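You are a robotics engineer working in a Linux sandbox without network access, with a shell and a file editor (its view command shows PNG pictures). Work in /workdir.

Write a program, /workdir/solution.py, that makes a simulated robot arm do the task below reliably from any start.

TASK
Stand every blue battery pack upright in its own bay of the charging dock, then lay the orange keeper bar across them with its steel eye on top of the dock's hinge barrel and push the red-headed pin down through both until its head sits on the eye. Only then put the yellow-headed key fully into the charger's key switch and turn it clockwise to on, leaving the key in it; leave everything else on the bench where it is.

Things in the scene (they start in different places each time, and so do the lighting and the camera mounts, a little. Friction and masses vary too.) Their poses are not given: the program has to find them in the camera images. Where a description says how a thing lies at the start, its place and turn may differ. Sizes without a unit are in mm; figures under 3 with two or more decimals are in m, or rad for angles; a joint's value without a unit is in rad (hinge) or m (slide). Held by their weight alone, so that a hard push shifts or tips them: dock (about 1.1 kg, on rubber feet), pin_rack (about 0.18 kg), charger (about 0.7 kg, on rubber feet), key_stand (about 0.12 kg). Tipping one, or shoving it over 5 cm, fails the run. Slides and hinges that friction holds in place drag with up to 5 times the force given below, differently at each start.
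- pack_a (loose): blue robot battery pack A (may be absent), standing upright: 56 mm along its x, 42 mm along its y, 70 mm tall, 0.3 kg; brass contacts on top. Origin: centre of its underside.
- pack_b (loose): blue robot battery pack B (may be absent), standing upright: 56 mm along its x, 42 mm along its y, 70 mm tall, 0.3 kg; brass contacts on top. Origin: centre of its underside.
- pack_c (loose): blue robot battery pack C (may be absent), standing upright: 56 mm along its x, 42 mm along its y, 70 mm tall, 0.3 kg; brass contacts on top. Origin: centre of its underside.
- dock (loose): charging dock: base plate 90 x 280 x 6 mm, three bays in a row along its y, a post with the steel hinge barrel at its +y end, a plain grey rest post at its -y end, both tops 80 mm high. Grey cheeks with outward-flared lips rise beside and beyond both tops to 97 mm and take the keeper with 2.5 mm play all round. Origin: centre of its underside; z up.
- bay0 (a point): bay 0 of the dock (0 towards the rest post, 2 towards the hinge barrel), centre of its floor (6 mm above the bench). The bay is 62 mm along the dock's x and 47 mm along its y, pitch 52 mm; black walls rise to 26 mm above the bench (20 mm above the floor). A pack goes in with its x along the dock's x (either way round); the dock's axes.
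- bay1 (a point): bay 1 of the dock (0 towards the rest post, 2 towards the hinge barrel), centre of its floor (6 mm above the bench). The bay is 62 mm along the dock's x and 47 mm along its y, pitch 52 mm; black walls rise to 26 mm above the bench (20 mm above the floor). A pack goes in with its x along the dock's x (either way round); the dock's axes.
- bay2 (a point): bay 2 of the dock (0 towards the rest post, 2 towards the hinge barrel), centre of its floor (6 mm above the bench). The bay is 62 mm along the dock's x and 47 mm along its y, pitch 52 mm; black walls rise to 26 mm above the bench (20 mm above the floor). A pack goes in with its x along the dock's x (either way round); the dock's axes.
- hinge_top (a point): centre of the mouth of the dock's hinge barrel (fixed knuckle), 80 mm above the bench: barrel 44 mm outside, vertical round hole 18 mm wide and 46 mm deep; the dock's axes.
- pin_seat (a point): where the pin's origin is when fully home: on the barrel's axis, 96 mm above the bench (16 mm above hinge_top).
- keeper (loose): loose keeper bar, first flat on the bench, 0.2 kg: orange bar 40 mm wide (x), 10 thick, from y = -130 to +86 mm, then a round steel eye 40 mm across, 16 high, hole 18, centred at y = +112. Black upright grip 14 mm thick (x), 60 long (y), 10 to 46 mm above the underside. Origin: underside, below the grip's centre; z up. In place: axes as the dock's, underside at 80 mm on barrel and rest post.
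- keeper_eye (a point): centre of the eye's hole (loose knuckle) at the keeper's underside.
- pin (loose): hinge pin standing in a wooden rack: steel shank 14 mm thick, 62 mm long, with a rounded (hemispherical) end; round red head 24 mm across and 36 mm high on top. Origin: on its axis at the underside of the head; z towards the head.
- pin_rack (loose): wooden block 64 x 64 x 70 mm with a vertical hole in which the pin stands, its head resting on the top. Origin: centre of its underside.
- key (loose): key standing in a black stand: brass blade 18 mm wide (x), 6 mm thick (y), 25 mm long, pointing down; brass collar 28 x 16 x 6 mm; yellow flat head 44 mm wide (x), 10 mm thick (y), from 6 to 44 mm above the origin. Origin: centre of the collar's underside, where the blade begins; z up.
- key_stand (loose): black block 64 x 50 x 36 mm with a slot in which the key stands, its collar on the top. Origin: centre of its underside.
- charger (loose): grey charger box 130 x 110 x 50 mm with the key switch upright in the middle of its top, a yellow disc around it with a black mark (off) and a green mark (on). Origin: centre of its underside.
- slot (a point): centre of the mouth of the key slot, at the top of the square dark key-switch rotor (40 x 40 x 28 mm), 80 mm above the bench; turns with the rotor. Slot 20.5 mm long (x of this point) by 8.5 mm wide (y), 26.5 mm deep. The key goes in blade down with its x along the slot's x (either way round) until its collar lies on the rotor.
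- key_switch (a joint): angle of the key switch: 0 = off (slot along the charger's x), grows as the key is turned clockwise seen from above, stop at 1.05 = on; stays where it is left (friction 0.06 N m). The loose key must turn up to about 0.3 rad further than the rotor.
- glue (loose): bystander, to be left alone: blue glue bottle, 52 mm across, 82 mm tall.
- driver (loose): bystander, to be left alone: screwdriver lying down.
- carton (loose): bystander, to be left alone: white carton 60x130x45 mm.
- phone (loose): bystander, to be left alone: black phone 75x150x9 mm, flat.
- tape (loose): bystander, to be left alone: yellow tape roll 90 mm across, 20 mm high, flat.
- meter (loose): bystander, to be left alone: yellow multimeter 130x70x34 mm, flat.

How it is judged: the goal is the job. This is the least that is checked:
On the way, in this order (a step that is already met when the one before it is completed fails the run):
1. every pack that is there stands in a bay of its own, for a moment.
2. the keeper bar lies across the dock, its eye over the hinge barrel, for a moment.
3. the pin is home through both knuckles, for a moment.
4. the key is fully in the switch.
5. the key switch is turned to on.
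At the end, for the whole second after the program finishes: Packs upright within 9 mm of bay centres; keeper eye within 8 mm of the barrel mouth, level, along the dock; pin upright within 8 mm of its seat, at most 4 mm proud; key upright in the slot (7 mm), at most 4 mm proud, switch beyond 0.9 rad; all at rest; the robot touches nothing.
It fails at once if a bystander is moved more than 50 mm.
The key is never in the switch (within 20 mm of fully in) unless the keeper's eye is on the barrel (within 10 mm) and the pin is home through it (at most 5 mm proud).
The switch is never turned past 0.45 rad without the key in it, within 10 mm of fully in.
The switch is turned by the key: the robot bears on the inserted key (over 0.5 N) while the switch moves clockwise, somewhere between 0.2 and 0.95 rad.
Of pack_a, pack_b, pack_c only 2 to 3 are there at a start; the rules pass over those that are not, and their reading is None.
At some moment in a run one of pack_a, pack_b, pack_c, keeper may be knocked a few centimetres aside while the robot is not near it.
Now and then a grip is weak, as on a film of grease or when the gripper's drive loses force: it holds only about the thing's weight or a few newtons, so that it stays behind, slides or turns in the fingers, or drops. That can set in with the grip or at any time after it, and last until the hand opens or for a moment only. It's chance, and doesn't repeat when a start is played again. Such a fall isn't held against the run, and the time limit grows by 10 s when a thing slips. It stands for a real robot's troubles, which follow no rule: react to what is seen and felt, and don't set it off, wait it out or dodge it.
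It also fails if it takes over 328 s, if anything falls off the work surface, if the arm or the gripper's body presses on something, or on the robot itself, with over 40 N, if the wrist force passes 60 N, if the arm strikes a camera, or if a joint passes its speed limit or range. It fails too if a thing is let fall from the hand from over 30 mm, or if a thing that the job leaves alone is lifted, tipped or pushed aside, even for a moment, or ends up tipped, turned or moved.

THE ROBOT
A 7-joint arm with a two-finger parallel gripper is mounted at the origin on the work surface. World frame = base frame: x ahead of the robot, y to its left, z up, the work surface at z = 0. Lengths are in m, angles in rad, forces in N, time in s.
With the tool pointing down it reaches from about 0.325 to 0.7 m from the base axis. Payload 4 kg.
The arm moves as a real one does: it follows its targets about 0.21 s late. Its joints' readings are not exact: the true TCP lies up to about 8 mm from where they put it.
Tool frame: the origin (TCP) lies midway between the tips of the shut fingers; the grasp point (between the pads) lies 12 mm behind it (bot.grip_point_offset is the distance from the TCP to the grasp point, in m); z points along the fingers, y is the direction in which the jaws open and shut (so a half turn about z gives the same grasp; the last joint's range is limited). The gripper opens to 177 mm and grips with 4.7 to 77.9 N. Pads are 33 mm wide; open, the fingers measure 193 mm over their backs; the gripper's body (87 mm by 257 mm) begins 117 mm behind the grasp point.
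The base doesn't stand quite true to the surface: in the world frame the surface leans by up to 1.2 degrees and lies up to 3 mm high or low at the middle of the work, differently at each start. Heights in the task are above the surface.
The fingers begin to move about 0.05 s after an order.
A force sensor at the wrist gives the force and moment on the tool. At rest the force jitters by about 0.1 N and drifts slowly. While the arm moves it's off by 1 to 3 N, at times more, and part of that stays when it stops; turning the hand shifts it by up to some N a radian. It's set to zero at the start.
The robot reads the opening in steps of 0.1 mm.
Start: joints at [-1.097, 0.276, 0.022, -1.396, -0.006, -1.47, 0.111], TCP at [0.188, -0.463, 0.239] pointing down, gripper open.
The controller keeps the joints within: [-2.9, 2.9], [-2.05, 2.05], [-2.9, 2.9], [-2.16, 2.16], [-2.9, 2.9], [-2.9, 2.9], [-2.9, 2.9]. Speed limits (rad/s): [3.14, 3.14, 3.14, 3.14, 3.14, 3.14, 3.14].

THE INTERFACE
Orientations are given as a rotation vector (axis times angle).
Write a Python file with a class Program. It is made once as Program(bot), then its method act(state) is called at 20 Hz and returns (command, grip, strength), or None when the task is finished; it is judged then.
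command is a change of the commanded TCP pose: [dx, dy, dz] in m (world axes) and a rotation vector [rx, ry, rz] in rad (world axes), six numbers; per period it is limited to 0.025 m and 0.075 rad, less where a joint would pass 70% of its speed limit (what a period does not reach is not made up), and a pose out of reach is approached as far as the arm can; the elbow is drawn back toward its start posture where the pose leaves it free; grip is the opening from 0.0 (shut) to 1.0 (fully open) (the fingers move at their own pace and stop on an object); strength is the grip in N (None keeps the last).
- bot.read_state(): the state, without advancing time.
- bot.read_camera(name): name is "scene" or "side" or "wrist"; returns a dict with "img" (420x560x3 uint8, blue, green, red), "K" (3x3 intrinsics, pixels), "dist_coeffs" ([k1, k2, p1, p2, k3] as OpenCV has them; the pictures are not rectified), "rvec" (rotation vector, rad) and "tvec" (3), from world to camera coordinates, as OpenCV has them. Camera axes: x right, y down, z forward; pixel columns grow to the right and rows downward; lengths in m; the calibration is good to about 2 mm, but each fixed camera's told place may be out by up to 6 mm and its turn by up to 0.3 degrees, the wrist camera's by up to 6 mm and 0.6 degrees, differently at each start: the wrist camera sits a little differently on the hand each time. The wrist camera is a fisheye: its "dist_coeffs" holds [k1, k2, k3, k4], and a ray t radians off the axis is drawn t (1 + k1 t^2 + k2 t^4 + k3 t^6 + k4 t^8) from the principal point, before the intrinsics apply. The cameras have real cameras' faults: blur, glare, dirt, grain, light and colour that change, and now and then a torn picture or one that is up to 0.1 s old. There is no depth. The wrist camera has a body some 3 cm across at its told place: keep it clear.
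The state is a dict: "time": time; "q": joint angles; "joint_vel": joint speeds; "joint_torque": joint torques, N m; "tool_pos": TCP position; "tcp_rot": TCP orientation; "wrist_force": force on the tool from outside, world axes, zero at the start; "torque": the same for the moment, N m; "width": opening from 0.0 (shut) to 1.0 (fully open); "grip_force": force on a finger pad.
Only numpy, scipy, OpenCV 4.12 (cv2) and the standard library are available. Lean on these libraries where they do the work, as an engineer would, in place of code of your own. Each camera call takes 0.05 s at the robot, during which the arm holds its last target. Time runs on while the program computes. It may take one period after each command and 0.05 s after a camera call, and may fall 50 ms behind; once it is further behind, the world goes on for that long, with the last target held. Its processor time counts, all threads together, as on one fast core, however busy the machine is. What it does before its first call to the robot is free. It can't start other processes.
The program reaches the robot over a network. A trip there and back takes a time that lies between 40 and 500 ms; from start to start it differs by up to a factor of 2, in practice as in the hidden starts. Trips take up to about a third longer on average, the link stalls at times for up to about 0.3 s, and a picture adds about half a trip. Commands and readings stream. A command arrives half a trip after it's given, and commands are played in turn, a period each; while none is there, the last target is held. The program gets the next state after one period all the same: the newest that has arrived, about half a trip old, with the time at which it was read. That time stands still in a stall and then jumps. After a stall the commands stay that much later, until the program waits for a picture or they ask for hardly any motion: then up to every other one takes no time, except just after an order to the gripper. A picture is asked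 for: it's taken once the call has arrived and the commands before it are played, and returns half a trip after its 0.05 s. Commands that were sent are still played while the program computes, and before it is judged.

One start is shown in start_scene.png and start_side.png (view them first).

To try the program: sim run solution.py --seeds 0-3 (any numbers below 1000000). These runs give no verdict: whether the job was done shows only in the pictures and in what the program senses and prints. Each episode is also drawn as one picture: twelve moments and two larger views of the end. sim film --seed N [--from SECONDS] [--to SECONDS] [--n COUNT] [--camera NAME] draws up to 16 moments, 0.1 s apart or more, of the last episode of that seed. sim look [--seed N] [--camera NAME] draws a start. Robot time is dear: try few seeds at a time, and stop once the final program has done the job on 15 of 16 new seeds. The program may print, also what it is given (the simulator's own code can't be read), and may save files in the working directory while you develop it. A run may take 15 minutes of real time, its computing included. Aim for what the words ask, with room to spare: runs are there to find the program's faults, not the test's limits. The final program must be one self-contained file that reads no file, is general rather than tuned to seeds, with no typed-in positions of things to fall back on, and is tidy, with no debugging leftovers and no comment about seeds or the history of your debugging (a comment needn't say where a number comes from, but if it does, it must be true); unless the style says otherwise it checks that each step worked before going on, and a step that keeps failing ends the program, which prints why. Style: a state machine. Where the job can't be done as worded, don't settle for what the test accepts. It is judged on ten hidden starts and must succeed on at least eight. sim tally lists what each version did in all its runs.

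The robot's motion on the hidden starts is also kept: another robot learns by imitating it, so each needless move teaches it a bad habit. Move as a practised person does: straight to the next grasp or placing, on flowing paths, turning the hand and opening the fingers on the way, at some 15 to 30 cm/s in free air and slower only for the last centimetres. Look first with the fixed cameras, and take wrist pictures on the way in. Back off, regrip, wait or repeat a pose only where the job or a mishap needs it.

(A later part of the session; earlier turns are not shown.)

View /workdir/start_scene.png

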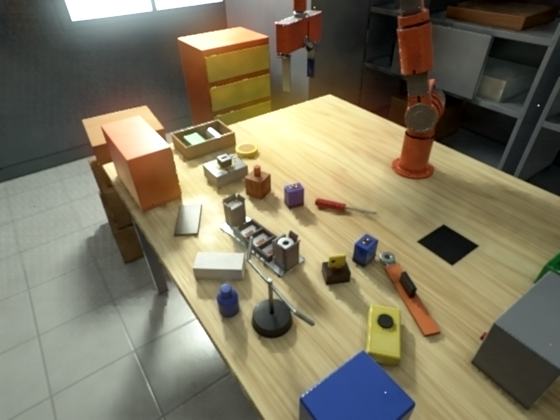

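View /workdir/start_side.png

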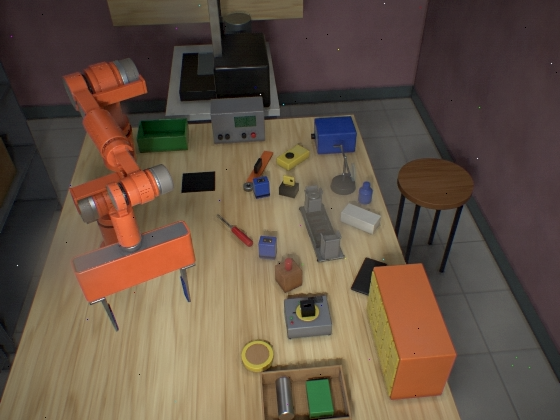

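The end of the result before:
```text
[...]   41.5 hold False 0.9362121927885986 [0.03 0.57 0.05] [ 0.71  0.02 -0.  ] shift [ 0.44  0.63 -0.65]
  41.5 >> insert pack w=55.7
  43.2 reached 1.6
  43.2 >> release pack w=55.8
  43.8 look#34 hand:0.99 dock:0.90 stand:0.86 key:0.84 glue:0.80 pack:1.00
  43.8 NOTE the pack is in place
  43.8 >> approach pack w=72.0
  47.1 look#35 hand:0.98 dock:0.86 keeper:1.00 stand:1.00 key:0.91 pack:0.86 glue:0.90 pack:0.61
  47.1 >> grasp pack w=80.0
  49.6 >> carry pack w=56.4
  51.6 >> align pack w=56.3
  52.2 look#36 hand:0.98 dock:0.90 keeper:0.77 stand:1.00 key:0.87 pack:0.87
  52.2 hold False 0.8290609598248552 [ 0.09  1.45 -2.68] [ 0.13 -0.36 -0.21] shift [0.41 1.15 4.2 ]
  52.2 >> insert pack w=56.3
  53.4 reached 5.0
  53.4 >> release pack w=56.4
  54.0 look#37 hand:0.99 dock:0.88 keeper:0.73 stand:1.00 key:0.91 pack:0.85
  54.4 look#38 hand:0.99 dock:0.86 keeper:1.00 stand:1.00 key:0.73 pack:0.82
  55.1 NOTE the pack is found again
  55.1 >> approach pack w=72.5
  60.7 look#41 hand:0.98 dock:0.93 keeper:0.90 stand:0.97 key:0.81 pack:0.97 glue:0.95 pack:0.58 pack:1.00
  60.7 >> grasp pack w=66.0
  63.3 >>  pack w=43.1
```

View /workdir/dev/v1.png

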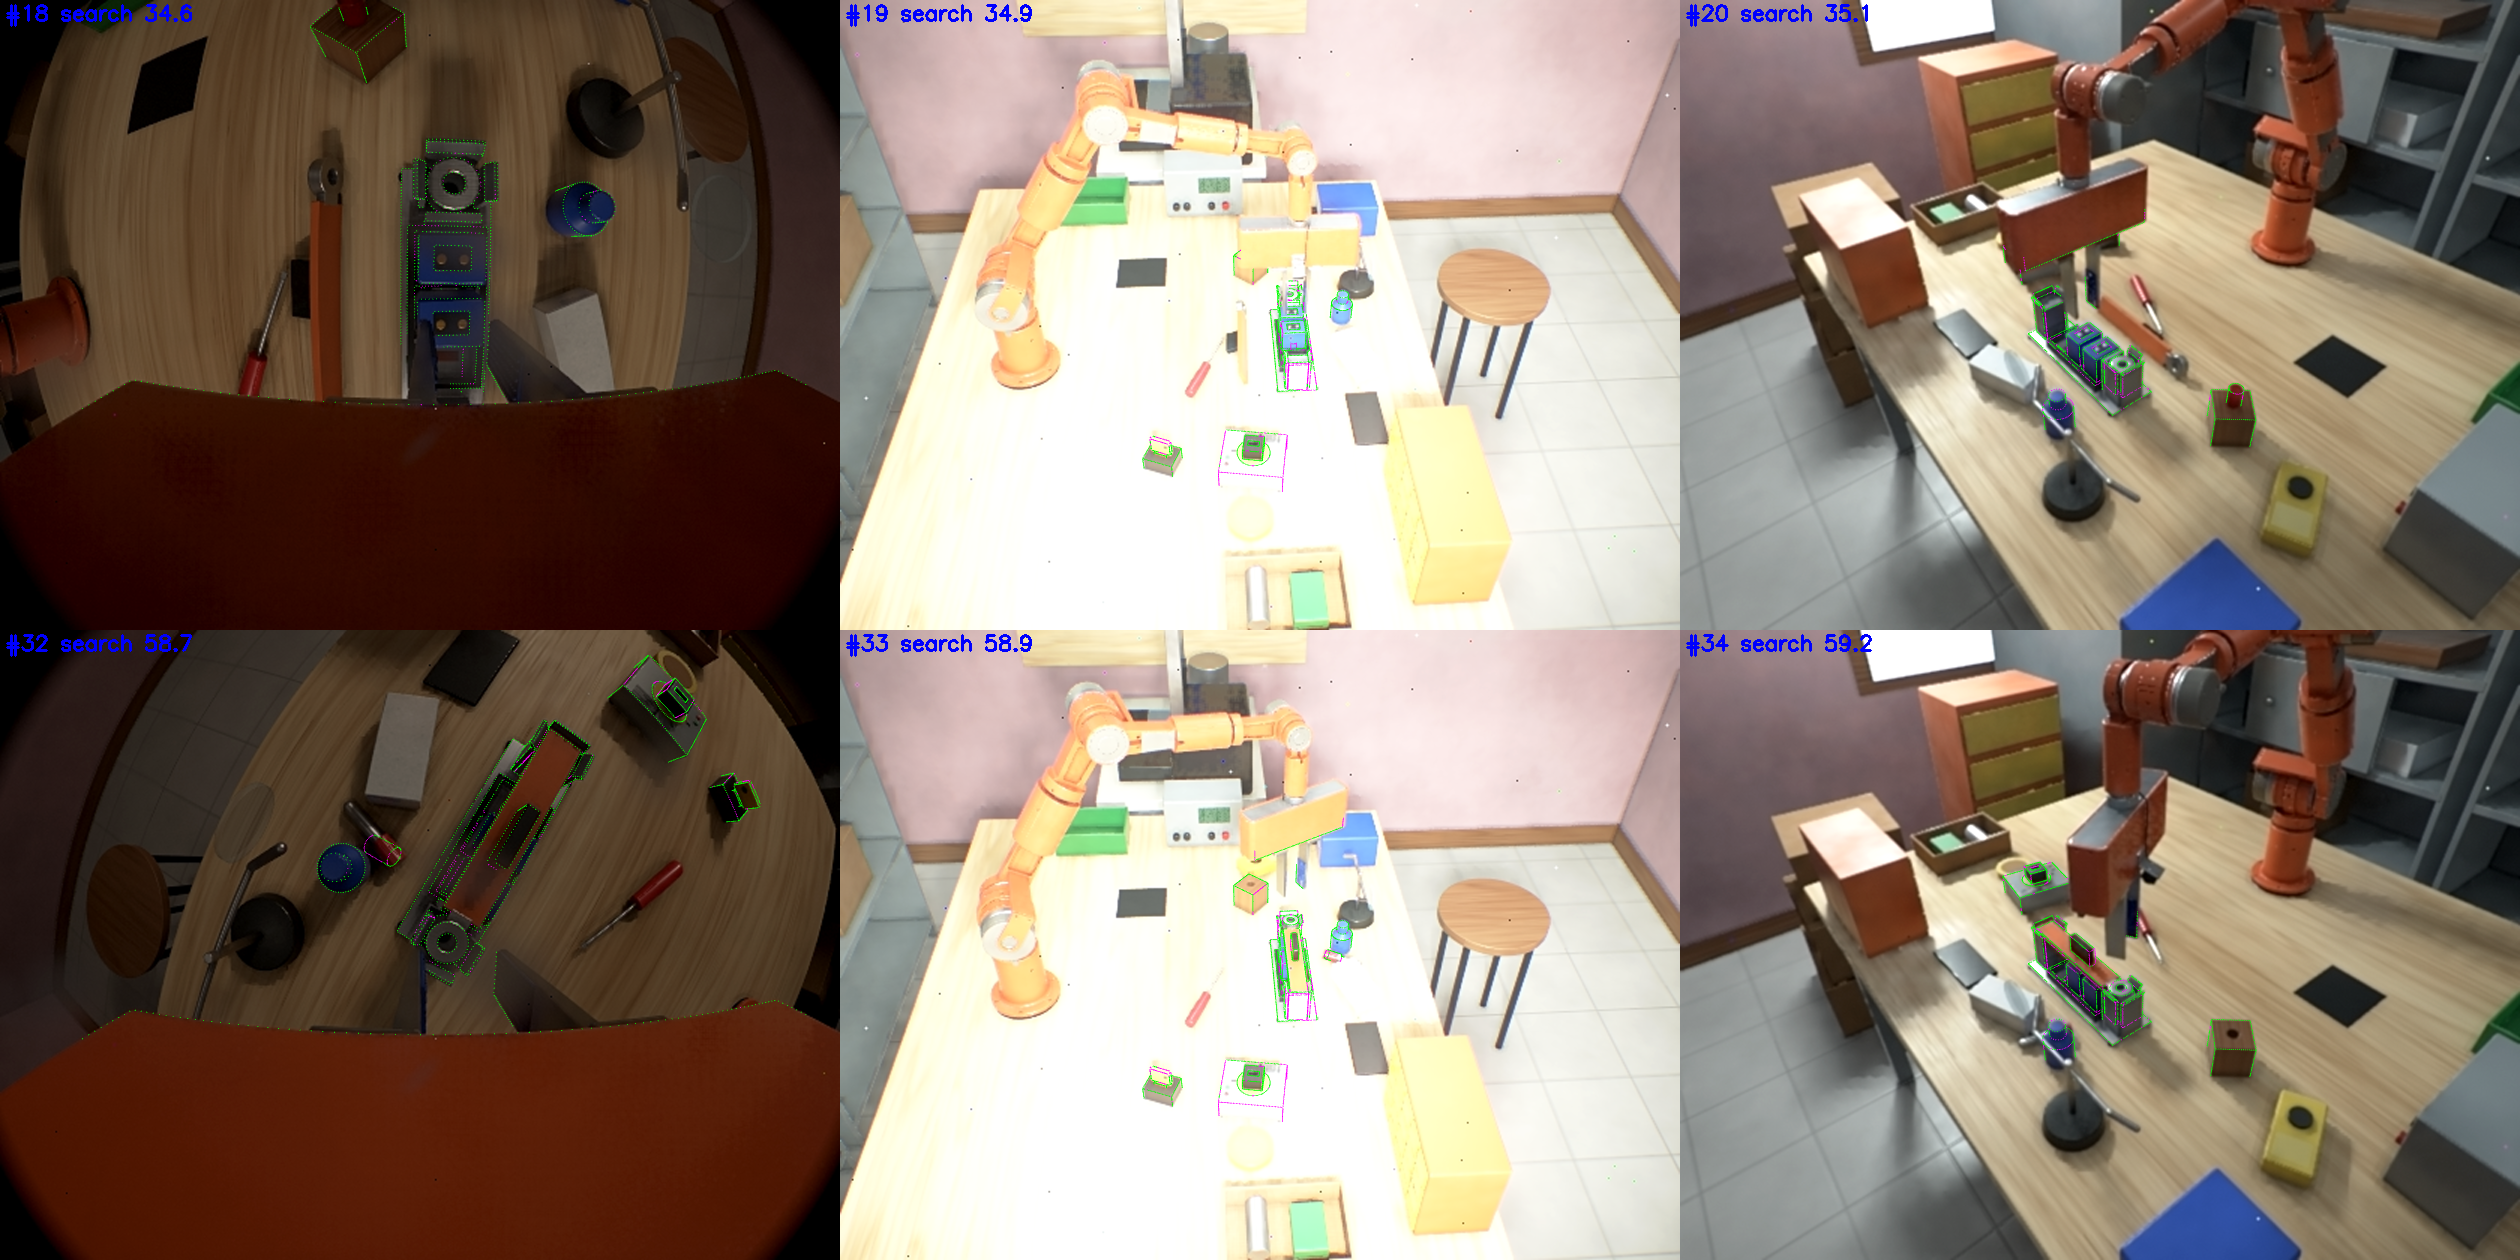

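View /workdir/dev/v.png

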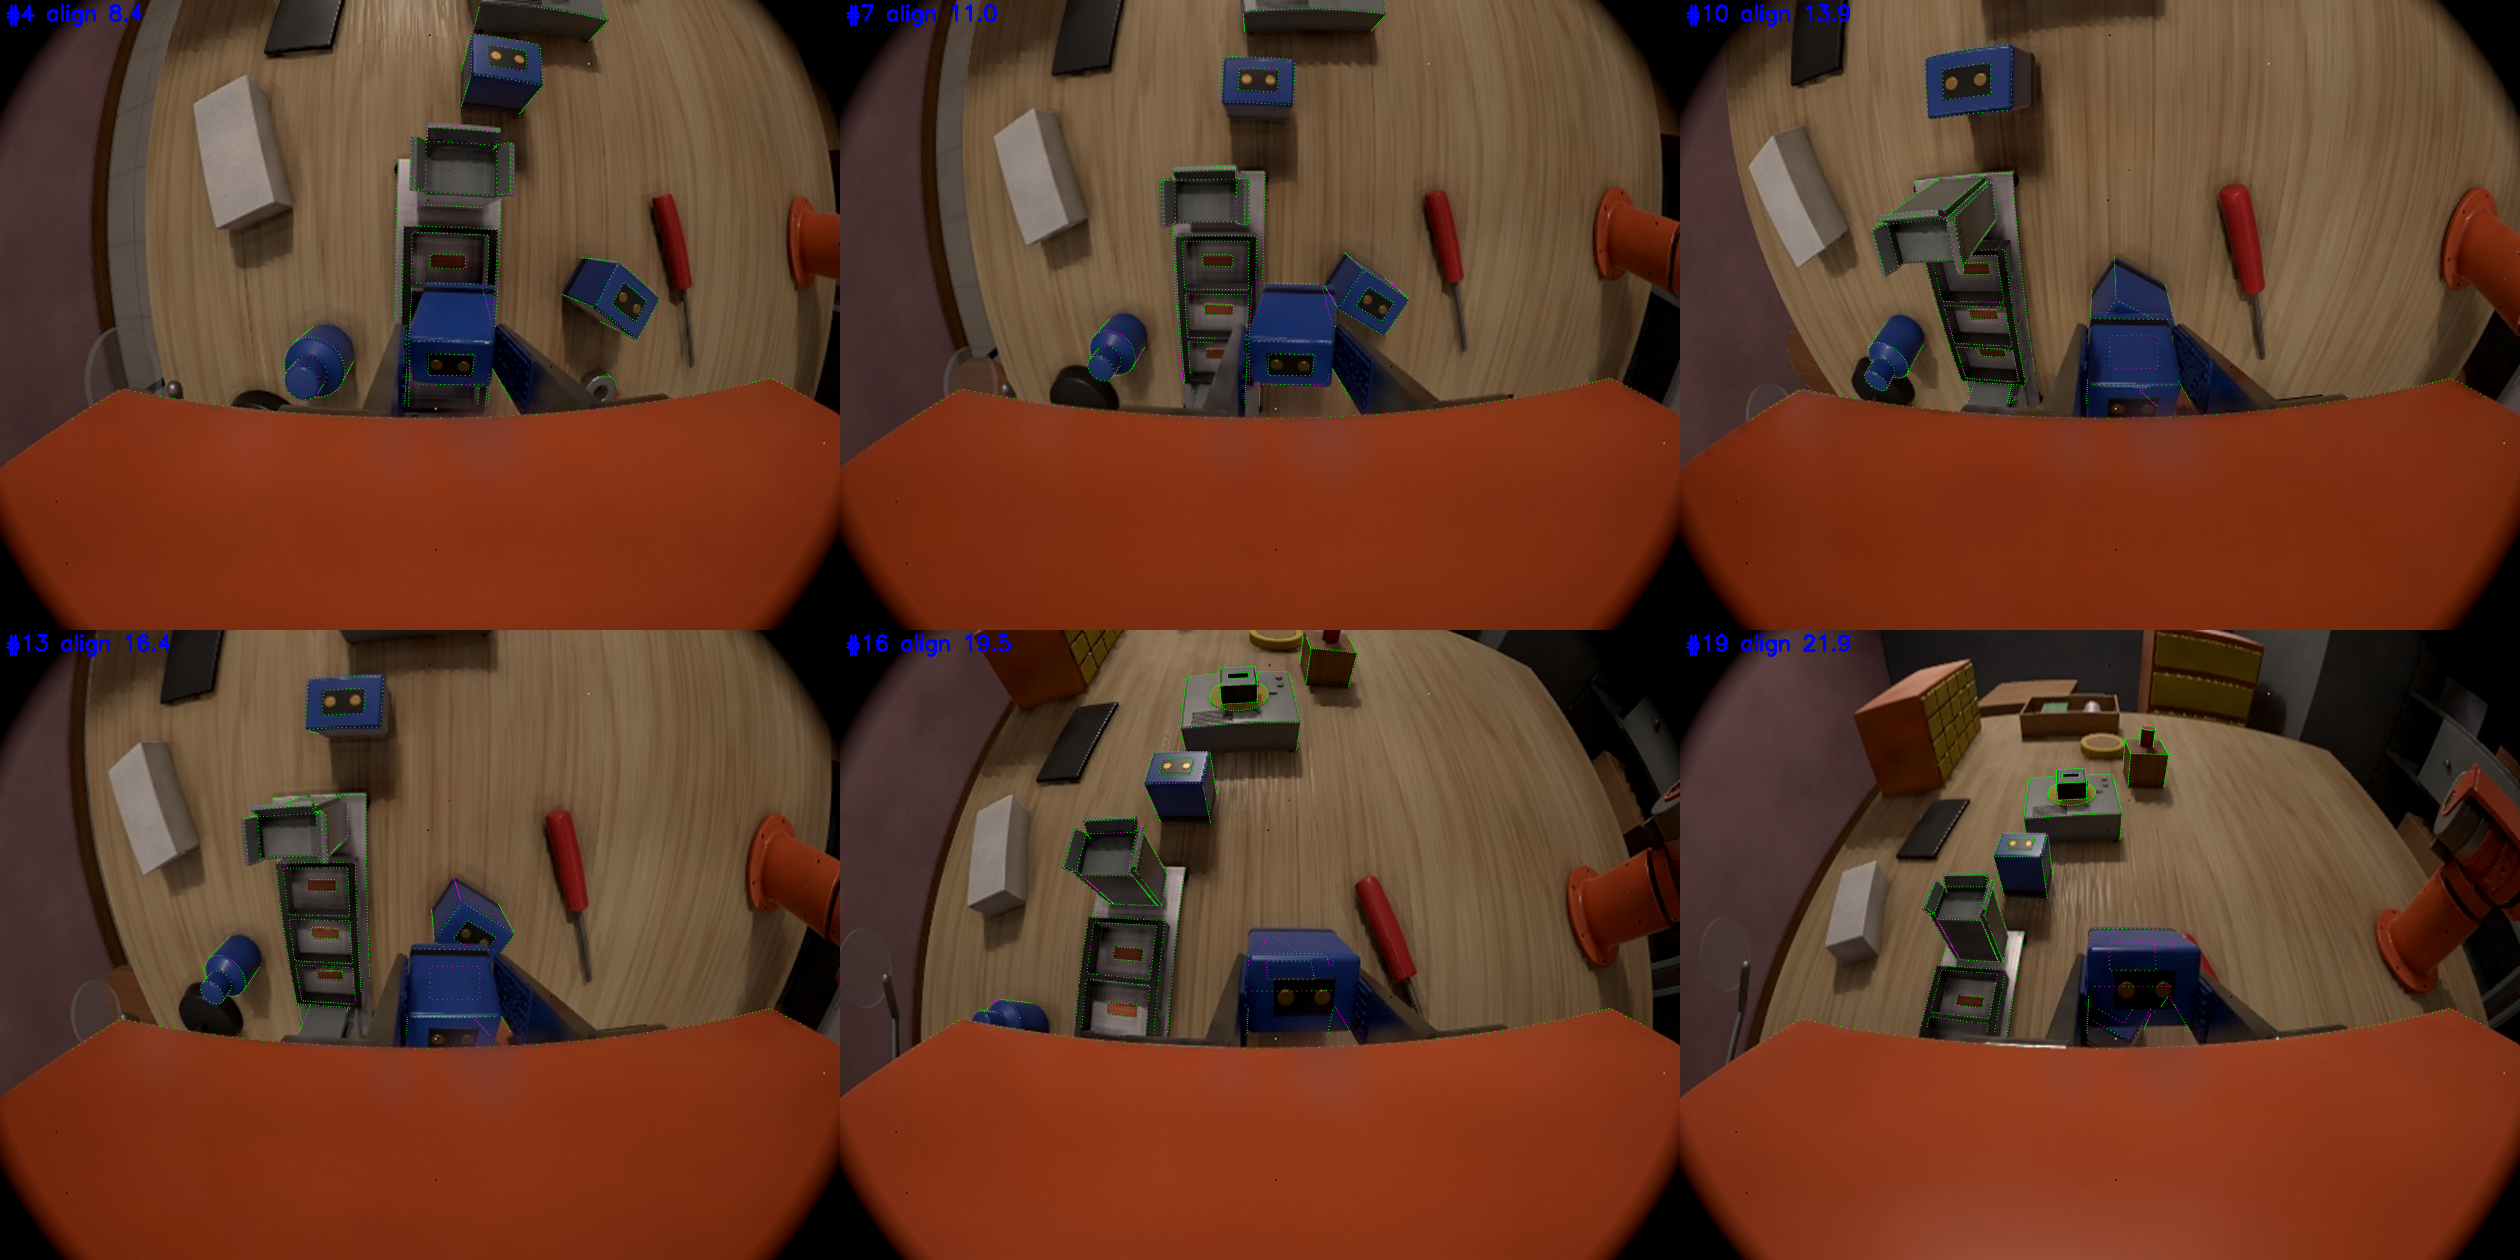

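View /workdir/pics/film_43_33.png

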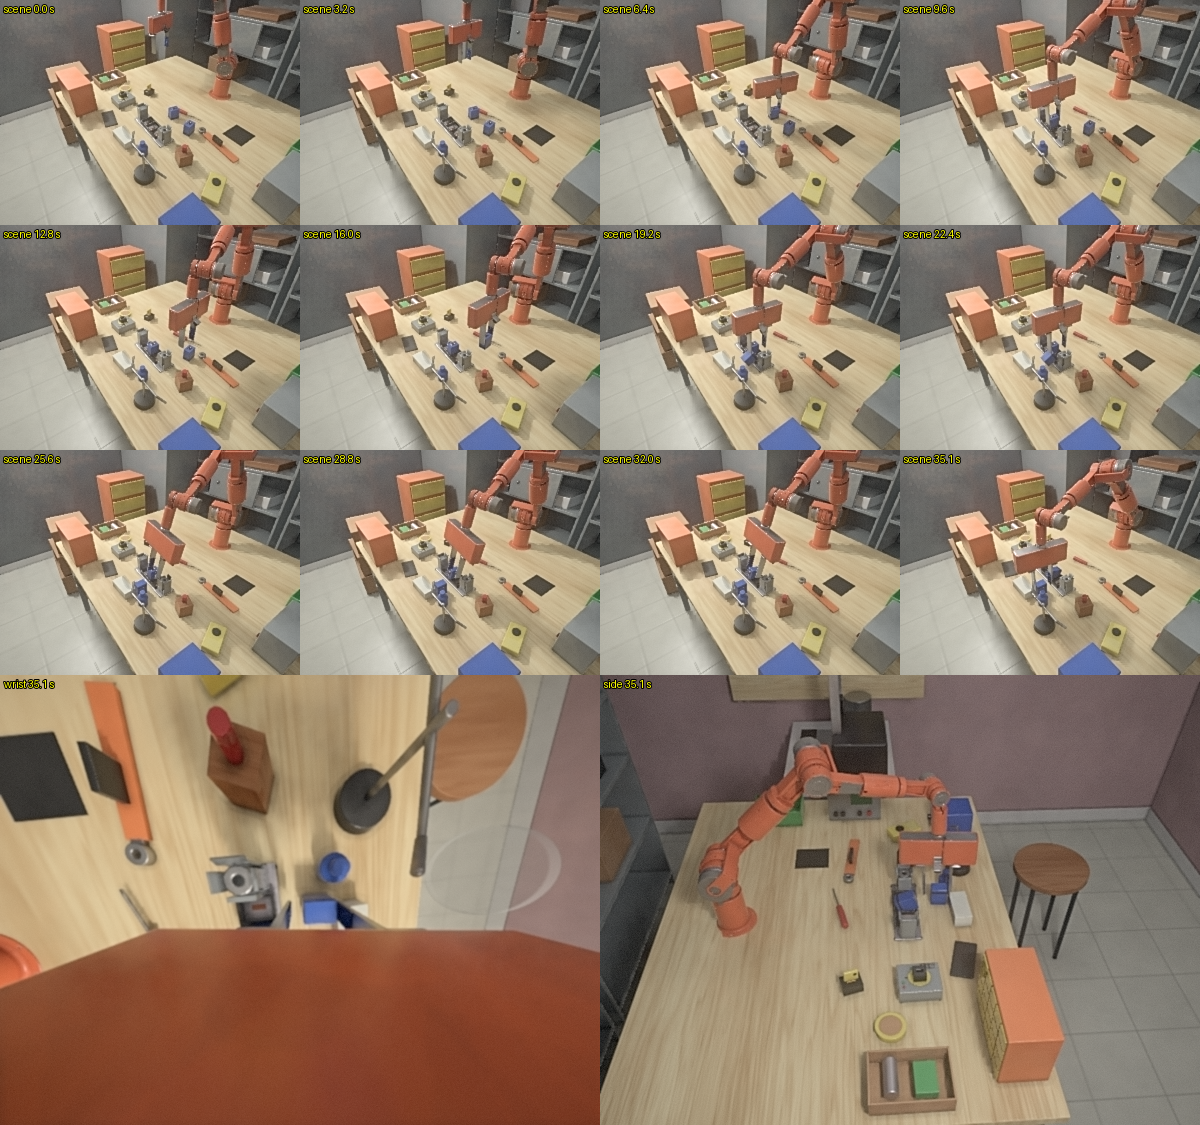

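```bash
cd /workdir/dev; export OPENBLAS_NUM_THREADS=1; cat > replay.py <<'E'
# replay.py seed [last picture] : runs the present code on a logged run's readings and pictures
from lib import *
import os
src=''.join(open(f).read() for f in sorted(glob.glob('p[1-9]_*.py')))
exec(compile(src+open('tail.py').read(),'core','exec')); exec(open('viz.py').read())
class Stop(BaseException): pass
class Bot:
    def __init__(s,seed,last=10**6):
        d=pickle.load(open('runs/r%s.pkl'%seed,'rb')); s.L,s.P=d['log'],d['pics']; s.i=0; s.k=0; s.last=last
        t=np.array([l['time'] for l in s.L]); s.at=[max(np.searchsorted(t,p['state']['time'])-1,0) for p in s.P]
    def read_camera(s,name):
        while s.k<len(s.P) and s.P[s.k]['name']!=name and name=='wrist': s.k+=1
        if s.k>=len(s.P) or s.k>s.last or s.P[s.k]['name']!=name: raise Stop
        r=s.P[s.k]; s.i=s.at[s.k]; s.st=r['state']; s.k+=1; T=inverse(r['told'])
        return dict(img=r['img'],K=r['K'],dist_coeffs=r['dist'],tvec=T[:3,3],rvec=rotvec(T[:3,:3]))
    def read_state(s): return s.st
def play(seed,last=10**6):
    b=Bot(seed,last); p=Program(b); n=0
    try:
        while n<5000:
            n+=1; st=b.L[b.i]; c=_Base.act(p,st)
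            if c is None: break
            nxt=next((a for a,q in zip(b.at[b.k:],b.P[b.k:]) if q['name']=='wrist'),len(b.L)-1); b.i=min(b.i+1,max(nxt,b.i),len(b.L)-1)
    except Stop: pass
    return b,p
if __name__=='__main__':
    b,p=play(sys.argv[1],*map(int,sys.argv[2:3])); print('\n'.join(p.lines))
E
cat > t1.py <<'E'
exec(open('replay.py').read().split("if __name__")[0])
m=World.measure
def mm(s,pic,t,least=.5):
    a=t.pose; J = adjoint(inverse(t.pose)) @ (s.jacobian(t) - s.jacobian(pic.camera)); sd=np.sqrt(np.diag(J@s.P@J.T))
    f=s.fit(pic,t,t.pose,J@s.P@J.T); q=m(s,pic,t,least)
    if f: print('%.1f'%pic.state['time'],pic.name,t.kind,'q %.2f'%q,'sd',sd[:3]/MM,sd[3:]/DEG,'tw',f.twist[:3]/MM,f.twist[3:]/DEG,'JE',s.joint_errors*1e3)
    return q
World.measure=mm
b,p=play(sys.argv[1],int(sys.argv[2]))
E
python3 t1.py 30 19 | cut -c1-200 | awk 'NR<32 || $1>44'
```

```text
0.3 wrist hand q 0.99 sd [3.22 3.24 3.02] [0.3 0.3 0.3] tw [-2.07 -1.08  3.86] [ 0.12  0.25 -0.06] JE [0. 0. 0. 0. 0. 0. 0.]
0.3 wrist hand q 1.00 sd [3.23 3.25 3.02] [0.3 0.3 0.3] tw [-0.01  0.03 -0.01] [ 0.    0.05 -0.01] JE [0. 0. 0. 0. 0. 0. 0.]
0.7 side charger q 0.99 sd [8.3  7.64 6.86] [0.63 0.63 4.  ] tw [  1.4  -10.98 -12.74] [-0.68  0.12  1.59] JE [0. 0. 0. 0. 0. 0. 0.]
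1.1 scene charger q 0.87 sd [7.02 5.9  6.31] [0.47 0.5  0.63] tw [ 1.02 13.68  4.15] [ 0.76  1.3  -0.74] JE [0. 0. 0. 0. 0. 0. 0.]
0.7 side rotor q 0.88 sd [0.97 2.17 2.81] [0.4  0.42 1.1 ] tw [-0.88 -1.07  1.7 ] [ 0.94 -0.83  0.59] JE [0. 0. 0. 0. 0. 0. 0.]
1.1 scene rotor q 0.79 sd [1.3  3.33 2.21] [0.35 0.4  0.91] tw [0.41 0.89 0.65] [ 0.51 -1.15 -1.49] JE [0. 0. 0. 0. 0. 0. 0.]
0.7 side dock q 0.85 sd [6.29 6.   3.14] [0.37 0.37 4.  ] tw [-1.91 -5.66 -1.  ] [-0.72 -0.51 -0.48] JE [0. 0. 0. 0. 0. 0. 0.]
1.1 scene dock q 0.65 sd [2.34 3.47 2.67] [0.26 0.32 0.41] tw [ 2.34  6.41 -0.18] [-0.39  0.11  0.56] JE [0. 0. 0. 0. 0. 0. 0.]
0.7 side keeper q 0.91 sd [5.77 5.79 2.35] [0.18 0.25 4.  ] tw [-0.07 -2.55 -0.58] [ 0.03 -0.05 -0.02] JE [0. 0. 0. 0. 0. 0. 0.]
1.1 scene keeper q 0.88 sd [1.9  2.9  2.34] [0.17 0.24 0.5 ] tw [-1.39  4.45 -3.48] [-0.18 -0.26 -0.37] JE [0. 0. 0. 0. 0. 0. 0.]
0.7 side rack q 0.88 sd [5.65 5.54 2.57] [0.21 0.15 4.  ] tw [ 0.6   1.13 -1.84] [-0.11 -0.27  0.03] JE [0. 0. 0. 0. 0. 0. 0.]
1.1 scene rack q 0.98 sd [2.37 1.44 1.5 ] [0.2  0.14 0.99] tw [-0.3  -0.11 -0.96] [-0.41 -0.64 -0.17] JE [0. 0. 0. 0. 0. 0. 0.]
0.7 side pin q 0.94 sd [2.11 1.4  2.35] [0.53 0.52 3.1 ] tw [ 0.27 -0.24 -0.8 ] [-0.21 -0.37 -0.68] JE [0. 0. 0. 0. 0. 0. 0.]
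1.1 scene pin q 0.90 sd [1.92 1.12 1.27] [0.5  0.5  3.04] tw [-0.04  0.52  0.27] [-0.14 -0.54  0.06] JE [0. 0. 0. 0. 0. 0. 0.]
0.7 side stand q 0.55 sd [5.49 5.55 1.8 ] [0.14 0.17 4.  ] tw [-0.34 -2.2  -0.21] [ 0.37 -0.23 -4.2 ] JE [0. 0. 0. 0. 0. 0. 0.]
1.1 scene stand q 0.91 sd [1.85 2.23 1.55] [0.14 0.15 1.58] tw [ 0.06  2.32 -0.74] [-0.16 -0.95  2.07] JE [0. 0. 0. 0. 0. 0. 0.]
0.7 side key q 0.84 sd [1.51 2.3  1.78] [0.52 0.53 3.12] tw [0.31 1.88 0.83] [-0.66  0.34  0.57] JE [0. 0. 0. 0. 0. 0. 0.]
1.1 scene key q 0.62 sd [1.53 1.24 1.54] [0.51 0.51 2.15] tw [-0.69 -1.36  0.46] [ 0.18 -0.27  1.25] JE [0. 0. 0. 0. 0. 0. 0.]
0.7 side pack q 0.93 sd [5.38 5.52 1.76] [0.13 0.17 4.  ] tw [-0.49 -2.15  0.16] [ 0.45  0.42 -2.82] JE [0. 0. 0. 0. 0. 0. 0.]
1.1 scene pack q 0.64 sd [1.46 2.19 1.37] [0.12 0.16 1.35] tw [-0.29  0.12 -0.56] [ 0.43 -0.4  -0.77] JE [0. 0. 0. 0. 0. 0. 0.]
0.7 side pack q 0.90 sd [5.35 5.48 1.8 ] [0.14 0.16 4.  ] tw [0.92 0.08 0.05] [ 0.79 -0.63 -1.59] JE [0. 0. 0. 0. 0. 0. 0.]
1.1 scene pack q 0.89 sd [1.71 1.97 1.3 ] [0.13 0.15 1.46] tw [-0.83  0.62 -0.55] [ 0.63 -0.09  3.75] JE [0. 0. 0. 0. 0. 0. 0.]
0.7 side pack q 0.97 sd [5.34 5.43 1.96] [0.13 0.17 4.  ] tw [0.81 0.27 0.29] [ 0.18 -0.37  2.28] JE [0. 0. 0. 0. 0. 0. 0.]
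1.1 scene pack q 0.88 sd [1.25 2.07 1.04] [0.12 0.15 1.32] tw [ 0.42  0.04 -0.31] [-0.26 -0.85 -4.13] JE [0. 0. 0. 0. 0. 0. 0.]
4.2 wrist hand q 1.00 sd [0.34 0.29 0.33] [0.2  0.11 0.14] tw [ 0.12  0.38 -0.13] [0.16 0.01 0.11] JE [0. 0. 0. 0. 0. 0. 0.]
4.2 wrist charger q 0.94 sd [4.22 4.51 4.33] [0.29 0.46 0.61] tw [-6.24 -5.85 -0.89] [-0.59  1.01  0.19] JE [-1.99  0.41 -3.79 -2.35 -4.46 -4.    0.57]
4.2 wrist rotor q 0.99 sd [0.54 0.5  0.58] [0.22 0.24 0.8 ] tw [-0.39 -0.47  0.57] [ 0.66  0.48 -0.6 ] JE [-2.58  0.49 -3.84 -2.38 -3.55 -3.99  0.39]
4.2 wrist rack q 0.99 sd [1.62 0.93 1.09] [0.21 0.19 0.8 ] tw [0.13 1.87 2.82] [-0.14  0.52  0.78] JE [-3.27  0.3  -3.63 -2.28 -2.23 -1.65 -0.43]
4.2 wrist pin q 0.94 sd [0.87 0.73 0.66] [0.48 0.51 2.94] tw [-0.29  1.57 -0.12] [-0.23 -0.19 -0.92] JE [-3.14  0.98 -3.46 -2.11 -2.34 -1.64 -0.31]
4.2 wrist pack q 0.91 sd [0.91 1.24 0.61] [0.16 0.15 0.98] tw [ 0.07 -1.84  0.47] [ 0.26 -0.08 -1.2 ] JE [-2.98  0.8  -3.55 -2.37 -3.27 -1.5  -0.93]
  6.2 s: the grip on the pack gave way; setting it down
44.6 wrist dock q 0.87 sd [0.87 0.88 0.88] [0.11 0.1  0.1 ] tw [-0.36 -0.07 -0.48] [-0.04  0.12 -0.  ] JE [-4.08  2.43 -3.76 -0.74 -2.26  6.08 -4.5 ]
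44.6 wrist pack q 1.00 sd [0.49 0.52 0.62] [0.29 0.23 0.27] tw [-0.01  0.15  0.23] [-0.15 -0.21 -0.07] JE [-4.04  2.49 -3.81 -0.72 -2.29  6.1  -4.51]
44.6 wrist pack q 0.91 sd [0.32 0.71 0.71] [0.7  0.31 0.3 ] tw [ 0.29 -0.18  0.68] [-0.85 -0.29 -0.04] JE [-4.03  2.43 -3.85 -0.73 -2.32  6.26 -4.38]
47.0 wrist hand q 0.83 sd [0.12 0.08 0.1 ] [0.08 0.04 0.05] tw [-0.04 -0.15  0.12] [ 0.04 -0.01  0.  ] JE [-4.04  2.39 -3.86 -0.74 -2.29  6.39 -4.32]
47.0 wrist dock q 0.86 sd [0.86 0.87 0.87] [0.11 0.1  0.1 ] tw [-0.33 -0.09  0.01] [ 0.02  0.13 -0.07] JE [-3.98  2.25 -3.92 -0.84 -2.27  6.49 -4.32]
47.0 wrist pack q 0.94 sd [1.25 1.24 0.55] [0.41 0.41 1.5 ] tw [-1.8  -0.5   0.46] [-0.64 -0.2  -0.09] JE [-4.13  2.34 -3.74 -0.85 -2.29  6.55 -4.31]
 47.0 s: the pack is in place
50.4 wrist hand q 1.00 sd [0.12 0.08 0.1 ] [0.08 0.04 0.05] tw [ 0.19 -0.   -0.11] [0.01 0.02 0.01] JE [-4.1   2.32 -3.79 -0.86 -2.38  6.59 -4.23]
50.4 wrist keeper q 0.98 sd [1.23 1.38 0.99] [0.15 0.17 0.29] tw [ 2.42 -2.54 -1.31] [-0.22 -0.23  0.42] JE [-4.57  2.68 -2.9  -0.43 -2.85  7.79 -3.83]
50.4 wrist stand q 0.89 sd [0.8  0.75 0.62] [0.13 0.15 0.52] tw [-0.74 -1.28  0.5 ] [ 0.18 -0.09 -0.06] JE [-4.78  3.   -2.69 -0.44 -2.96  8.22 -4.17]
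50.4 wrist key q 0.97 sd [0.67 0.63 0.58] [0.47 0.49 1.02] tw [-0.33 -0.41  0.72] [ 1.12 -0.41 -1.63] JE [-4.8   3.21 -2.73 -0.45 -2.81  8.24 -4.56]
 50.0 s: the grip on the keeper is not sound
50.8 wrist hand q 1.00 sd [0.11 0.08 0.09] [0.07 0.04 0.05] tw [ 0.2  -0.   -0.12] [0.01 0.03 0.  ] JE [-4.78  3.21 -2.76 -0.45 -2.92  8.31 -4.48]
50.8 wrist keeper q 0.97 sd [1.   1.03 0.94] [0.13 0.15 0.17] tw [ 1.21 -1.51 -0.5 ] [-0.08 -0.11  0.03] JE [-4.98  3.4  -2.41 -0.35 -3.1   8.85 -4.54]
50.8 wrist stand q 0.96 sd [0.55 0.58 0.6 ] [0.12 0.14 0.44] tw [-0.15 -0.52  0.3 ] [ 0.04 -0.17 -0.24] JE [-5.03  3.52 -2.36 -0.34 -3.09  8.99 -4.68]
50.8 wrist key q 0.94 sd [0.47 0.51 0.56] [0.4  0.42 0.71] tw [-0.08 -0.21  0.46] [ 0.81 -0.26 -0.5 ] JE [-5.04  3.61 -2.38 -0.32 -3.02  8.98 -4.82]
 52.7 s: the grip on the keeper is not sound
```

```bash
cd /workdir/dev; export OPENBLAS_NUM_THREADS=1; cat > t2.py <<'E'
exec(open('replay.py').read().split("if __name__")[0])
for seed in sys.argv[1:]:
    b,p=play(seed,3); a=b.P[3]['after']; live=inverse(a['hand'])@a['cam']; d=inverse(live)@p.world.cameras['wrist'].local
    e=inverse(p.world.mount)@live
    print(seed,d[:3,3]/MM,rotvec(d[:3,:3])/DEG,'live',e[:3,3]/MM,rotvec(e[:3,:3])/DEG, p.lines[-1][:90])
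E
python3 t2.py 30 31 32 3 4 5 15; python3 rep.py 30 0 3 4;  diff <(cat p[1-9]_*.py) core.py | head; diff <(cat p[1-9]_*.py tail.py inj.py) run.py
```

```text
  6.2 s: the grip on the pack gave way; setting it down
30 [-3.46 -2.97 -7.28] [-0.45 -0.05 -0.03] live [3.16 0.65 3.46] [0.19 0.33 0.04]    6.2 NOTE the grip on the pack gave way; setting it down
31 [-0.26 -0.02  0.26] [-0.05  0.08 -0.03] live [-2.87  3.96  0.22] [ 0.16 -0.43 -0.54]    5.7 look#3 hand:1.00 charger:0.88 rotor:0.94 stand:1.00 key:0.81 pack:0.96
32 [ 0. -0. -0.] [-0. -0.  0.] live [0.18 1.02 1.52] [ 0.11  0.3  -0.51]    4.7 look#3 hand:0.98 charger:1.00 rotor:0.93 dock:0.94 pack:0.71 pack:0.91 pack:1.00
3 [-0.  0.  0.] [ 0.  0. -0.] live [-0.09  1.23  1.45] [0.28 0.16 0.01]    4.7 look#3 hand:1.00 dock:0.86 pack:1.00 pack:1.00
4 [ 0. -0. -0.] [-0. -0.  0.] live [ 0.77  3.98 -5.23] [ 0.3  -0.08  0.24]    4.6 look#3 hand:1.00 charger:0.97 rotor:0.98 dock:0.87 stand:0.98 key:0.87 pack:0.98
5 [-0.01  0.    0.  ] [ 0.  0. -0.] live [-1.8   5.92 -2.1 ] [ 0.13  0.16 -0.38]    4.2 look#3 hand:1.00 charger:0.86 rotor:0.98 dock:0.93 rack:1.00 pin:0.96 pack:0.93
15 [-0.01 -0.03 -0.  ] [-0.01  0.    0.  ] live [5.64 2.17 2.61] [ 0.58  0.11 -0.11]    4.4 look#3 hand:1.00 charger:0.90 rotor:1.00 stand:0.96 key:0.97 pack:0.98
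```

```bash
cd /workdir/dev; export OPENBLAS_NUM_THREADS=1; cat surv.py; python3 - <<'E'
from ed import sub
sub('p4_world.py','''    def fit(self, picture, thing, T, doubt):
        """Fits the thing's shape to the picture near the world pose T, which is uncertain by `doubt`."""
''','''    def fit(self, picture, thing, T, doubt, tries=1):
        """Fits the thing's shape to the picture near the world pose T, which is uncertain by `doubt`.

        Each try is a random search that narrows down; a close fit ends the trying.
        """
''','''        steps = np.zeros(6)
        for width, tolerance in ((1.3, max(0.8, reach / 12)), (0.4, 0.9), (0.15, 0.7)):
            trials = steps + width * SCATTER[:1200 if reach > 7 else 200]
            steps = trials[np.argmax(edges.scores(trials @ root.T, tolerance) - 0.004 * dot(trials, trials))]
        return edges.fit(root @ steps, doubt)
''','''        fits = []
        while len(fits) < tries and not (fits and fits[-1][1].quality > 0.9):
            scatter, steps = SCATTER[len(fits), :1200 if reach > 7 else 200], np.zeros(6)
            for width, tolerance in ((1.3, max(0.8, reach / 12)), (0.4, 0.9), (0.15, 0.7)):
                trials = steps + width * scatter
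                steps = trials[np.argmax(edges.scores(trials @ root.T, tolerance) - 0.004 * dot(trials, trials))]
            fit = edges.fit(root @ steps, doubt)
            oddness = fit.twist @ np.linalg.solve(doubt, fit.twist)
            fits.append((fit.quality + edges.scores(fit.twist[None], 0.7)[0] - 0.006 * oddness, fit))
        return max(fits, key=first)[1]
''','''SCATTER = np.vstack([np.zeros(6), np.random.default_rng(0).standard_normal((1499, 6))])
''','''SCATTER = np.random.default_rng(0).standard_normal((16, 1200, 6))
SCATTER[:, 0] = 0
''','''    def measure(self, picture, thing, least=0.5):''','''    def measure(self, picture, thing, least=0.5, tries=2):''',
'J @ self.P @ J.T)\n','J @ self.P @ J.T, tries)\n',
'''        self.measure(picture, self.hand, 0.25)
        self.P = doubts
        self.measure(picture, self.hand)
''','''        self.measure(picture, self.hand, 0.25, len(SCATTER))
        self.P = doubts
        return self.measure(picture, self.hand, 0.5, len(SCATTER))
''')
E
```

```text
from sets import *
import time
from multiprocessing import Pool
GT=pickle.load(open('gt.pkl','rb'))
def job(a):
    sd,r=a
    class Bot:
        def read_camera(s,n): return [c for m,c,_ in r if m==n][0]
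        def read_state(s): return r[0][2]
    pr=Program(Bot()); t0=time.process_time(); pr.act(r[0][2]); t1=time.process_time(); pr.act(r[0][2]); t2=time.process_time(); sc=pr.scene; bad=[]
    if sd in GT:
        g=GT[sd]
        for k,gk,per in (('charger','charger',np.pi),('dock','dock',2*np.pi),('keeper','keeper',2*np.pi),('rack','pin',np.pi/2),('stand','key',np.pi)):
            T=sc.parts[k].local; d=np.linalg.norm((T-g[gk][0])[:2,3])/MM; a=wrap(heading(T)-(heading(g[gk][0]) if k!='dock' else 0),per)/DEG
            if d>12 or abs(a)>12: bad.append('%s %.0f %.0f'%(k,d,a))
        if len(sc.packs)!=len(g['pack']): bad.append('packs %d'%len(sc.packs))
        for p in sc.packs:
            d,a=min((np.linalg.norm((p.local-T)[:2,3])/MM,wrap(heading(p.local)-heading(T),np.pi)/DEG) for T in g['pack'])
            if d>12 or abs(a)>12: bad.append('pack %.0f %.0f'%(d,a))
    return sd,t1-t0,t2-t1,bad,sc.hinge_evidence,pr.world.hand.quality,min(t.quality or 1 for t in pr.world.things)
R=Pool(4).map(job,list(starts()))
print('n',len(R),'time',np.mean([r[1] for r in R]),max(r[1] for r in R),max(r[2] for r in R),'hinge',min(r[4] for r in R),'hand',sorted(round(r[5],2) for r in R)[:5])
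print([(r[0],r[3]) for r in R if r[3]],[(r[0],round(r[6],2)) for r in R if r[6]<.5])
```

```bash
cd /workdir/dev; export OPENBLAS_NUM_THREADS=1; cat sets.py; cat > t3.py <<'E'
from sets import *
from multiprocessing import Pool
def job(a):
    global SCATTER
    sd,r=a; res=[]
    for k in range(6):
        SCATTER=np.random.default_rng(k).standard_normal((16,1200,6)); SCATTER[:,0]=0
        w=World(); p=Picture('wrist',[c for m,c,_ in r if m=='wrist'][0],r[0][2]); w.take_in(p); q=w.calibrate(p)
        e=inverse(w.mount)@w.cameras['wrist'].local; res.append(np.r_[q,e[:3,3]/MM])
    res=np.array(res); return sd,res[:,0].min(),np.ptp(res[:,1:],axis=0).max()
R=Pool(4).map(job,list(starts()))
print(len(R),[(a,round(b,2),round(c,1)) for a,b,c in R if b<.92 or c>.7])
E
time python3 t3.py; python3 surv.py
```

```text
from lib import *
exec(''.join(open(f).read() for f in sorted(glob.glob('p[1-9]_*.py')))+open('viz.py').read())
def raw(x):
    T=inverse(x['told']); return (x['name'],dict(img=x['img'],K=x['K'],dist_coeffs=x['dist'],tvec=T[:3,3],rvec=rotvec(T[:3,:3])),x['state'])
def starts(runs=True):
    for f in sorted(glob.glob('data/s0*.pkl')):
        P=pickle.load(open(f,'rb'))['pics']; yield int(f[-7:-4]),P[:3]; yield int(f[-7:-4]),P[3:]
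    for f in sorted(glob.glob('runs/r*.pkl')) if runs else []:
        yield int(f[6:-4]),[raw(x) for x in pickle.load(open(f,'rb'))['pics'][:3]]
def world(r):
    w=World(); P={x[0]:Picture(*x) for x in r}
    for p in P.values(): w.take_in(p)
    return w,[P['side'],P['scene']]
61 []
n 61 time 2.957549426901639 9.811620609999999 0.13742292100000242 hinge 0.6424731 hand [np.float64(0.93), np.float64(0.94), np.float64(0.94), np.float64(0.94), np.float64(0.95)]
[] [(18, np.float64(0.45)), (23, np.float64(0.49))]

real	0m14.750s
user	0m31.091s
sys	0m1.634s
```

```bash
cd /workdir/dev; export OPENBLAS_NUM_THREADS=1; nproc; cat > t4.py <<'E'
from sets import *
import time,cProfile,pstats
def job(a):
    sd,r=a
    class Bot:
        def read_camera(s,n): return [c for m,c,_ in r if m==n][0]
        def read_state(s): return r[0][2]
    pr=Program(Bot()); t0=time.process_time(); pr.act(r[0][2]); return sd,round(time.process_time()-t0,1)
S=list(starts())[::4]
print([job(a) for a in S])
cProfile.run('[job(a) for a in S[:6]]','/tmp/prof'); pstats.Stats('/tmp/prof').sort_stats('cumtime').print_stats(22)
E
python3 t4.py | cut -c1-170
```

```text
4
[(1, 2.5), (3, 2.2), (5, 3.2), (7, 2.6), (9, 2.7), (11, 2.3), (13, 2.8), (15, 3.4), (17, 3.2), (19, 3.1), (21, 2.4), (23, 2.2), (1, 2.3), (30, 2.5), (5, 3.3), (9, 2.8)]
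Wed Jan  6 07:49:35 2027    /tmp/prof

         1527225 function calls (1509416 primitive calls) in 20.440 seconds

   Ordered by: cumulative time
   List reduced from 355 to 22 due to restriction <22>

   ncalls  tottime  percall  cumtime  percall filename:lineno(function)
        1    0.000    0.000   20.440   20.440 {built-in method builtins.exec}
        1    0.000    0.000   20.440   20.440 <string>:1(<module>)
        6    0.000    0.000   20.440    3.407 /workdir/dev/t4.py:3(job)
        6    0.000    0.000   20.433    3.406 <string>:1416(act)
   5038/6    0.002    0.000   20.433    3.406 {built-in method builtins.next}
        6    0.000    0.000   20.433    3.406 <string>:1420(run)
        6    0.015    0.002   20.433    3.406 <string>:1512(survey)
        6    0.007    0.001   20.408    3.401 <string>:1197(survey)
       94    0.031    0.000   14.415    0.153 <string>:770(candidates)
       80    0.021    0.000   12.920    0.161 <string>:760(match)
      629    0.210    0.000   12.831    0.020 <string>:739(align)
     1402    0.133    0.000   10.165    0.007 <string>:515(edges)
       30    0.001    0.000    9.483    0.316 <string>:779(best)
     1402    1.599    0.001    6.967    0.005 <string>:298(__init__)
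        6    0.001    0.000    6.484    1.081 <string>:1218(find_packs)
     8057    4.719    0.001    4.719    0.001 {remap}
     2161    0.725    0.000    4.545    0.002 <string>:335(scores)
      144    0.096    0.001    4.418    0.031 <string>:549(measure)
      144    0.102    0.001    4.101    0.028 <string>:524(fit)
       48    0.001    0.000    3.896    0.081 <string>:1185(admit)
       48    0.002    0.000    3.869    0.081 <string>:1178(stand_on_bench)
5160/4196    0.008    0.000    3.059    0.001 {built-in method builtins.max}
```

```bash
cd /workdir/dev; export OPENBLAS_NUM_THREADS=1; python3 - <<'E'
from ed import sub
sub('p6_arm.py',
'WRIST_RANGE = 2.6\n','WRIST_RANGE = 2.6\nJOINT_STEP = 0.08           # rad a period; the controller cuts commands short at 0.11\n',
'''def eased(''','''def difference(a, b):
    """The shift and turn, in world axes, from one pose to another."""
    return np.r_[(b - a)[:3, 3], rotvec(b[:3, :3] @ a[:3, :3].T)]


def eased(''',
'''        self.turn_time = max(np.hypot(self.turn, np.linalg.norm(self.tilt)) / TURN_RATE,
''','''        self.turn_time = max(np.hypot(self.turn, 2 * np.linalg.norm(self.tilt)) / TURN_RATE,
''',
'''        self.play = np.eye(4)           # what''','''        self.joints = np.array(START_JOINTS)                # roughly, the joint angles of the commanded pose
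        self.play = np.eye(4)           # what''',
'''        self.aim = self.error @ self.sent

''','''        self.aim, self.joints = self.error @ self.sent, np.array(self.state["q"])

    def joint_change(self, command):
        links, axes, hand = kinematics(self.joints)
        J = np.c_[np.cross(axes, hand[:3, 3] - links), axes]
        return J @ np.linalg.solve(J.T @ J + 1e-4 * np.eye(6), command)

''',
'''            target = inverse(self.error) @ aim
            command = np.r_[(target - self.sent)[:3, 3], rotvec(target[:3, :3] @ self.sent[:3, :3].T)]
''','''            command = difference(self.sent, inverse(self.error) @ aim)
''',
'''@ self.sent[:3, :3]))
        return''','''@ self.sent[:3, :3]))
            self.joints = self.joints + self.joint_change(command)
        return''',
'''        """Follows the poses. Brakes and returns False if the load is lost or the alarm goes off."""
''','''        """Follows the poses, as fast as the joints allow.

        Brakes and returns False if the load is lost or the alarm goes off.
        """
''',
'''            position = np.clip(position + pace, 0, len(path) - 1)
''','''            stride = difference(path[int(position)], path[int(position + 1)]) if position >= 0 else np.zeros(6)
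            haste = max(np.abs(self.joint_change(stride)).max() / JOINT_STEP, 1)
            position = np.clip(position + pace / haste, 0, len(path) - 1)
''')
sub('p7_job.py',
'''# depth: how far the fingertips reach past that; headroom: kept over other things while it is carried;
# rims: heights above its seat at which it enters something; limit: the push that ends its lowering.
Handling = namedtuple("Handling", "jaws centre depth strength headroom rims limit overtravel")
HANDLING = {
    "pack": Handling([(X, 56 * MM), (Y, 42 * MM)], 42 * MM, 12 * MM, 25, 17 * MM, [20 * MM], 6, 1.5 * MM),
    "keeper": Handling([(X, 14 * MM)], 28 * MM, 13 * MM, 35, 17 * MM, [17 * MM], 6, 2 * MM),
    "pin": Handling([(X, 24 * MM)], 22 * MM, 12 * MM, 20, 26 * MM, [62 * MM, 53 * MM, 46 * MM], 10, 4 * MM),
    "key": Handling([(Y, 10 * MM), (X, 44 * MM)], 25 * MM, 14 * MM, 30, 26 * MM, [25 * MM], 7, 3 * MM),
}
Grip = namedtuple("Grip", "pose width usual")       # the hand's pose in the thing's frame
''','''# depth: how far the fingertips reach past that; leeway: how far off centre it may be taken if room is short;
# strength: of the grip; headroom: kept over other things while it is carried; rims: heights above its seat at
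# which it enters something; limit: the push that ends its lowering; overtravel: how far past its seat to aim.
Handling = namedtuple("Handling", "jaws centre depth leeway strength headroom rims limit overtravel")
HANDLING = {
    "pack": Handling([(X, 0.056), (Y, 0.042)], 0.042, 0.012, 0.008, 25, 0.017, [0.020], 6, 0.0015),
    "keeper": Handling([(X, 0.014)], 0.028, 0.013, 0.022, 35, 0.017, [0.017], 6, 0.002),
    "pin": Handling([(X, 0.024)], 0.022, 0.012, 0.007, 20, 0.026, [0.062, 0.053, 0.046], 10, 0.004),
    "key": Handling([(Y, 0.010), (X, 0.044)], 0.025, 0.014, 0.007, 30, 0.026, [0.025], 7, 0.003),
}
Grip = namedtuple("Grip", "pose width opening usual")       # pose: the hand's, in the thing's frame
''',
'SPARE_OPENING = 24 * MM\n','',
'def grips(kind, upright):','def grips(kind, upright, cramped):',
'''                T = pose(turn=Z * turn) @ down @ pose(turn=Y * pitch) @ pose(Z * handling.depth * np.cos(pitch) ** 2)
                yield Grip(T, width, number == 0)
''','''                T = pose(turn=Z * turn) @ down @ pose(turn=Y * pitch) @ pose(Z * handling.depth * np.cos(pitch) ** 2)
                for aside in np.array([0, -1, 1] if cramped else [0]) * handling.leeway:
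                    yield Grip(T @ pose(X * aside), width, width + (10 if cramped else 24) * MM, number == 0)
''',
'''    def plan(self):
        """Chooses the grip and the seat that need the least moving, with room for the hand at both."""
        thing, bench = self.thing, self.world.bench
        terrain = Terrain(self.world, [thing], 4 * MM)
        plans = []
        for grip in grips(thing.kind, lean(inverse(bench.pose) @ thing.pose) < 8 * DEG):
            hand = underside(grip.width + SPARE_OPENING - 8 * MM)
''','''    def plans(self, cramped):
        """Yields (cost, grip, seat) for each way to move the thing that leaves room for the hand."""
        thing, bench = self.thing, self.world.bench
        terrain = Terrain(self.world, [thing], 0 if cramped else 4 * MM)
        for grip in grips(thing.kind, lean(inverse(bench.pose) @ thing.pose) < 8 * DEG, cramped):
            hand = underside(grip.opening + (2 if cramped else -8) * MM)
''',
'''                cost += 50 * (not in_reach''','''                cost += 30 * leans[0] * max(np.linalg.norm(wrist_point(at)[:2]) - 0.6, 0)
                cost += 50 * (not in_reach''',
'''                plans.append((cost, grip, seat))
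        if not plans:
            raise Failure(f"the {thing.kind} lies so that the hand cannot take it")
        _, self.grip, self.seat = min(plans, key=first)
''','''                yield cost, grip, seat

    def plan(self):
        """Chooses the grip and the seat that need the least moving. Returns whether there is any."""
        plans = list(self.plans(cramped=False)) or list(self.plans(cramped=True))
        if plans:
            _, self.grip, self.seat = min(plans, key=first)
        else:
            self.note(f"the {self.thing.kind} seems to lie so that the hand cannot take it")
        return bool(plans)
''',
'''        self.plan()
        planned = thing''','''        if not self.plan():
            return self.search
        planned = thing''',
'''            self.plan()
            off =''','''            if not self.plan():
                return self.search
            off =''',
'self.grip.width + SPARE_OPENING','self.grip.opening',
'arm.opening = grip.width + SPARE_OPENING','arm.opening = grip.opening',
'max(arm.width, grip.width) + SPARE_OPENING','max(arm.width + 10 * MM, grip.opening)',
'arm.lower(self.taken_at, [5 * MM], 6, 0, 0.04)','arm.lower(self.taken_at, [5 * MM], 4, 0, CREEP)',
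'''    def find_again(self, thing, picture, radius):''','''    def find_again(self, thing, picture, radius, least):''',
'if score < 0.45:\n            return False','if score < least:\n            return False',
'''        for number, side in enumerate((None, 0.0, 1.0, -1.0)):
''','''        views = [None, 0.0, 1.0, -1.0]
        for number, side in enumerate(views[self.searched_in_vain:]):
''',
'0.15 + 0.08 * number):','0.15 + 0.08 * number, 0.45 if number else CONVINCING):')
E
grep -n "SPARE\|searched" p7_job.py
```

```text
588:        for number, side in enumerate(views[self.searched_in_vain:]):
```

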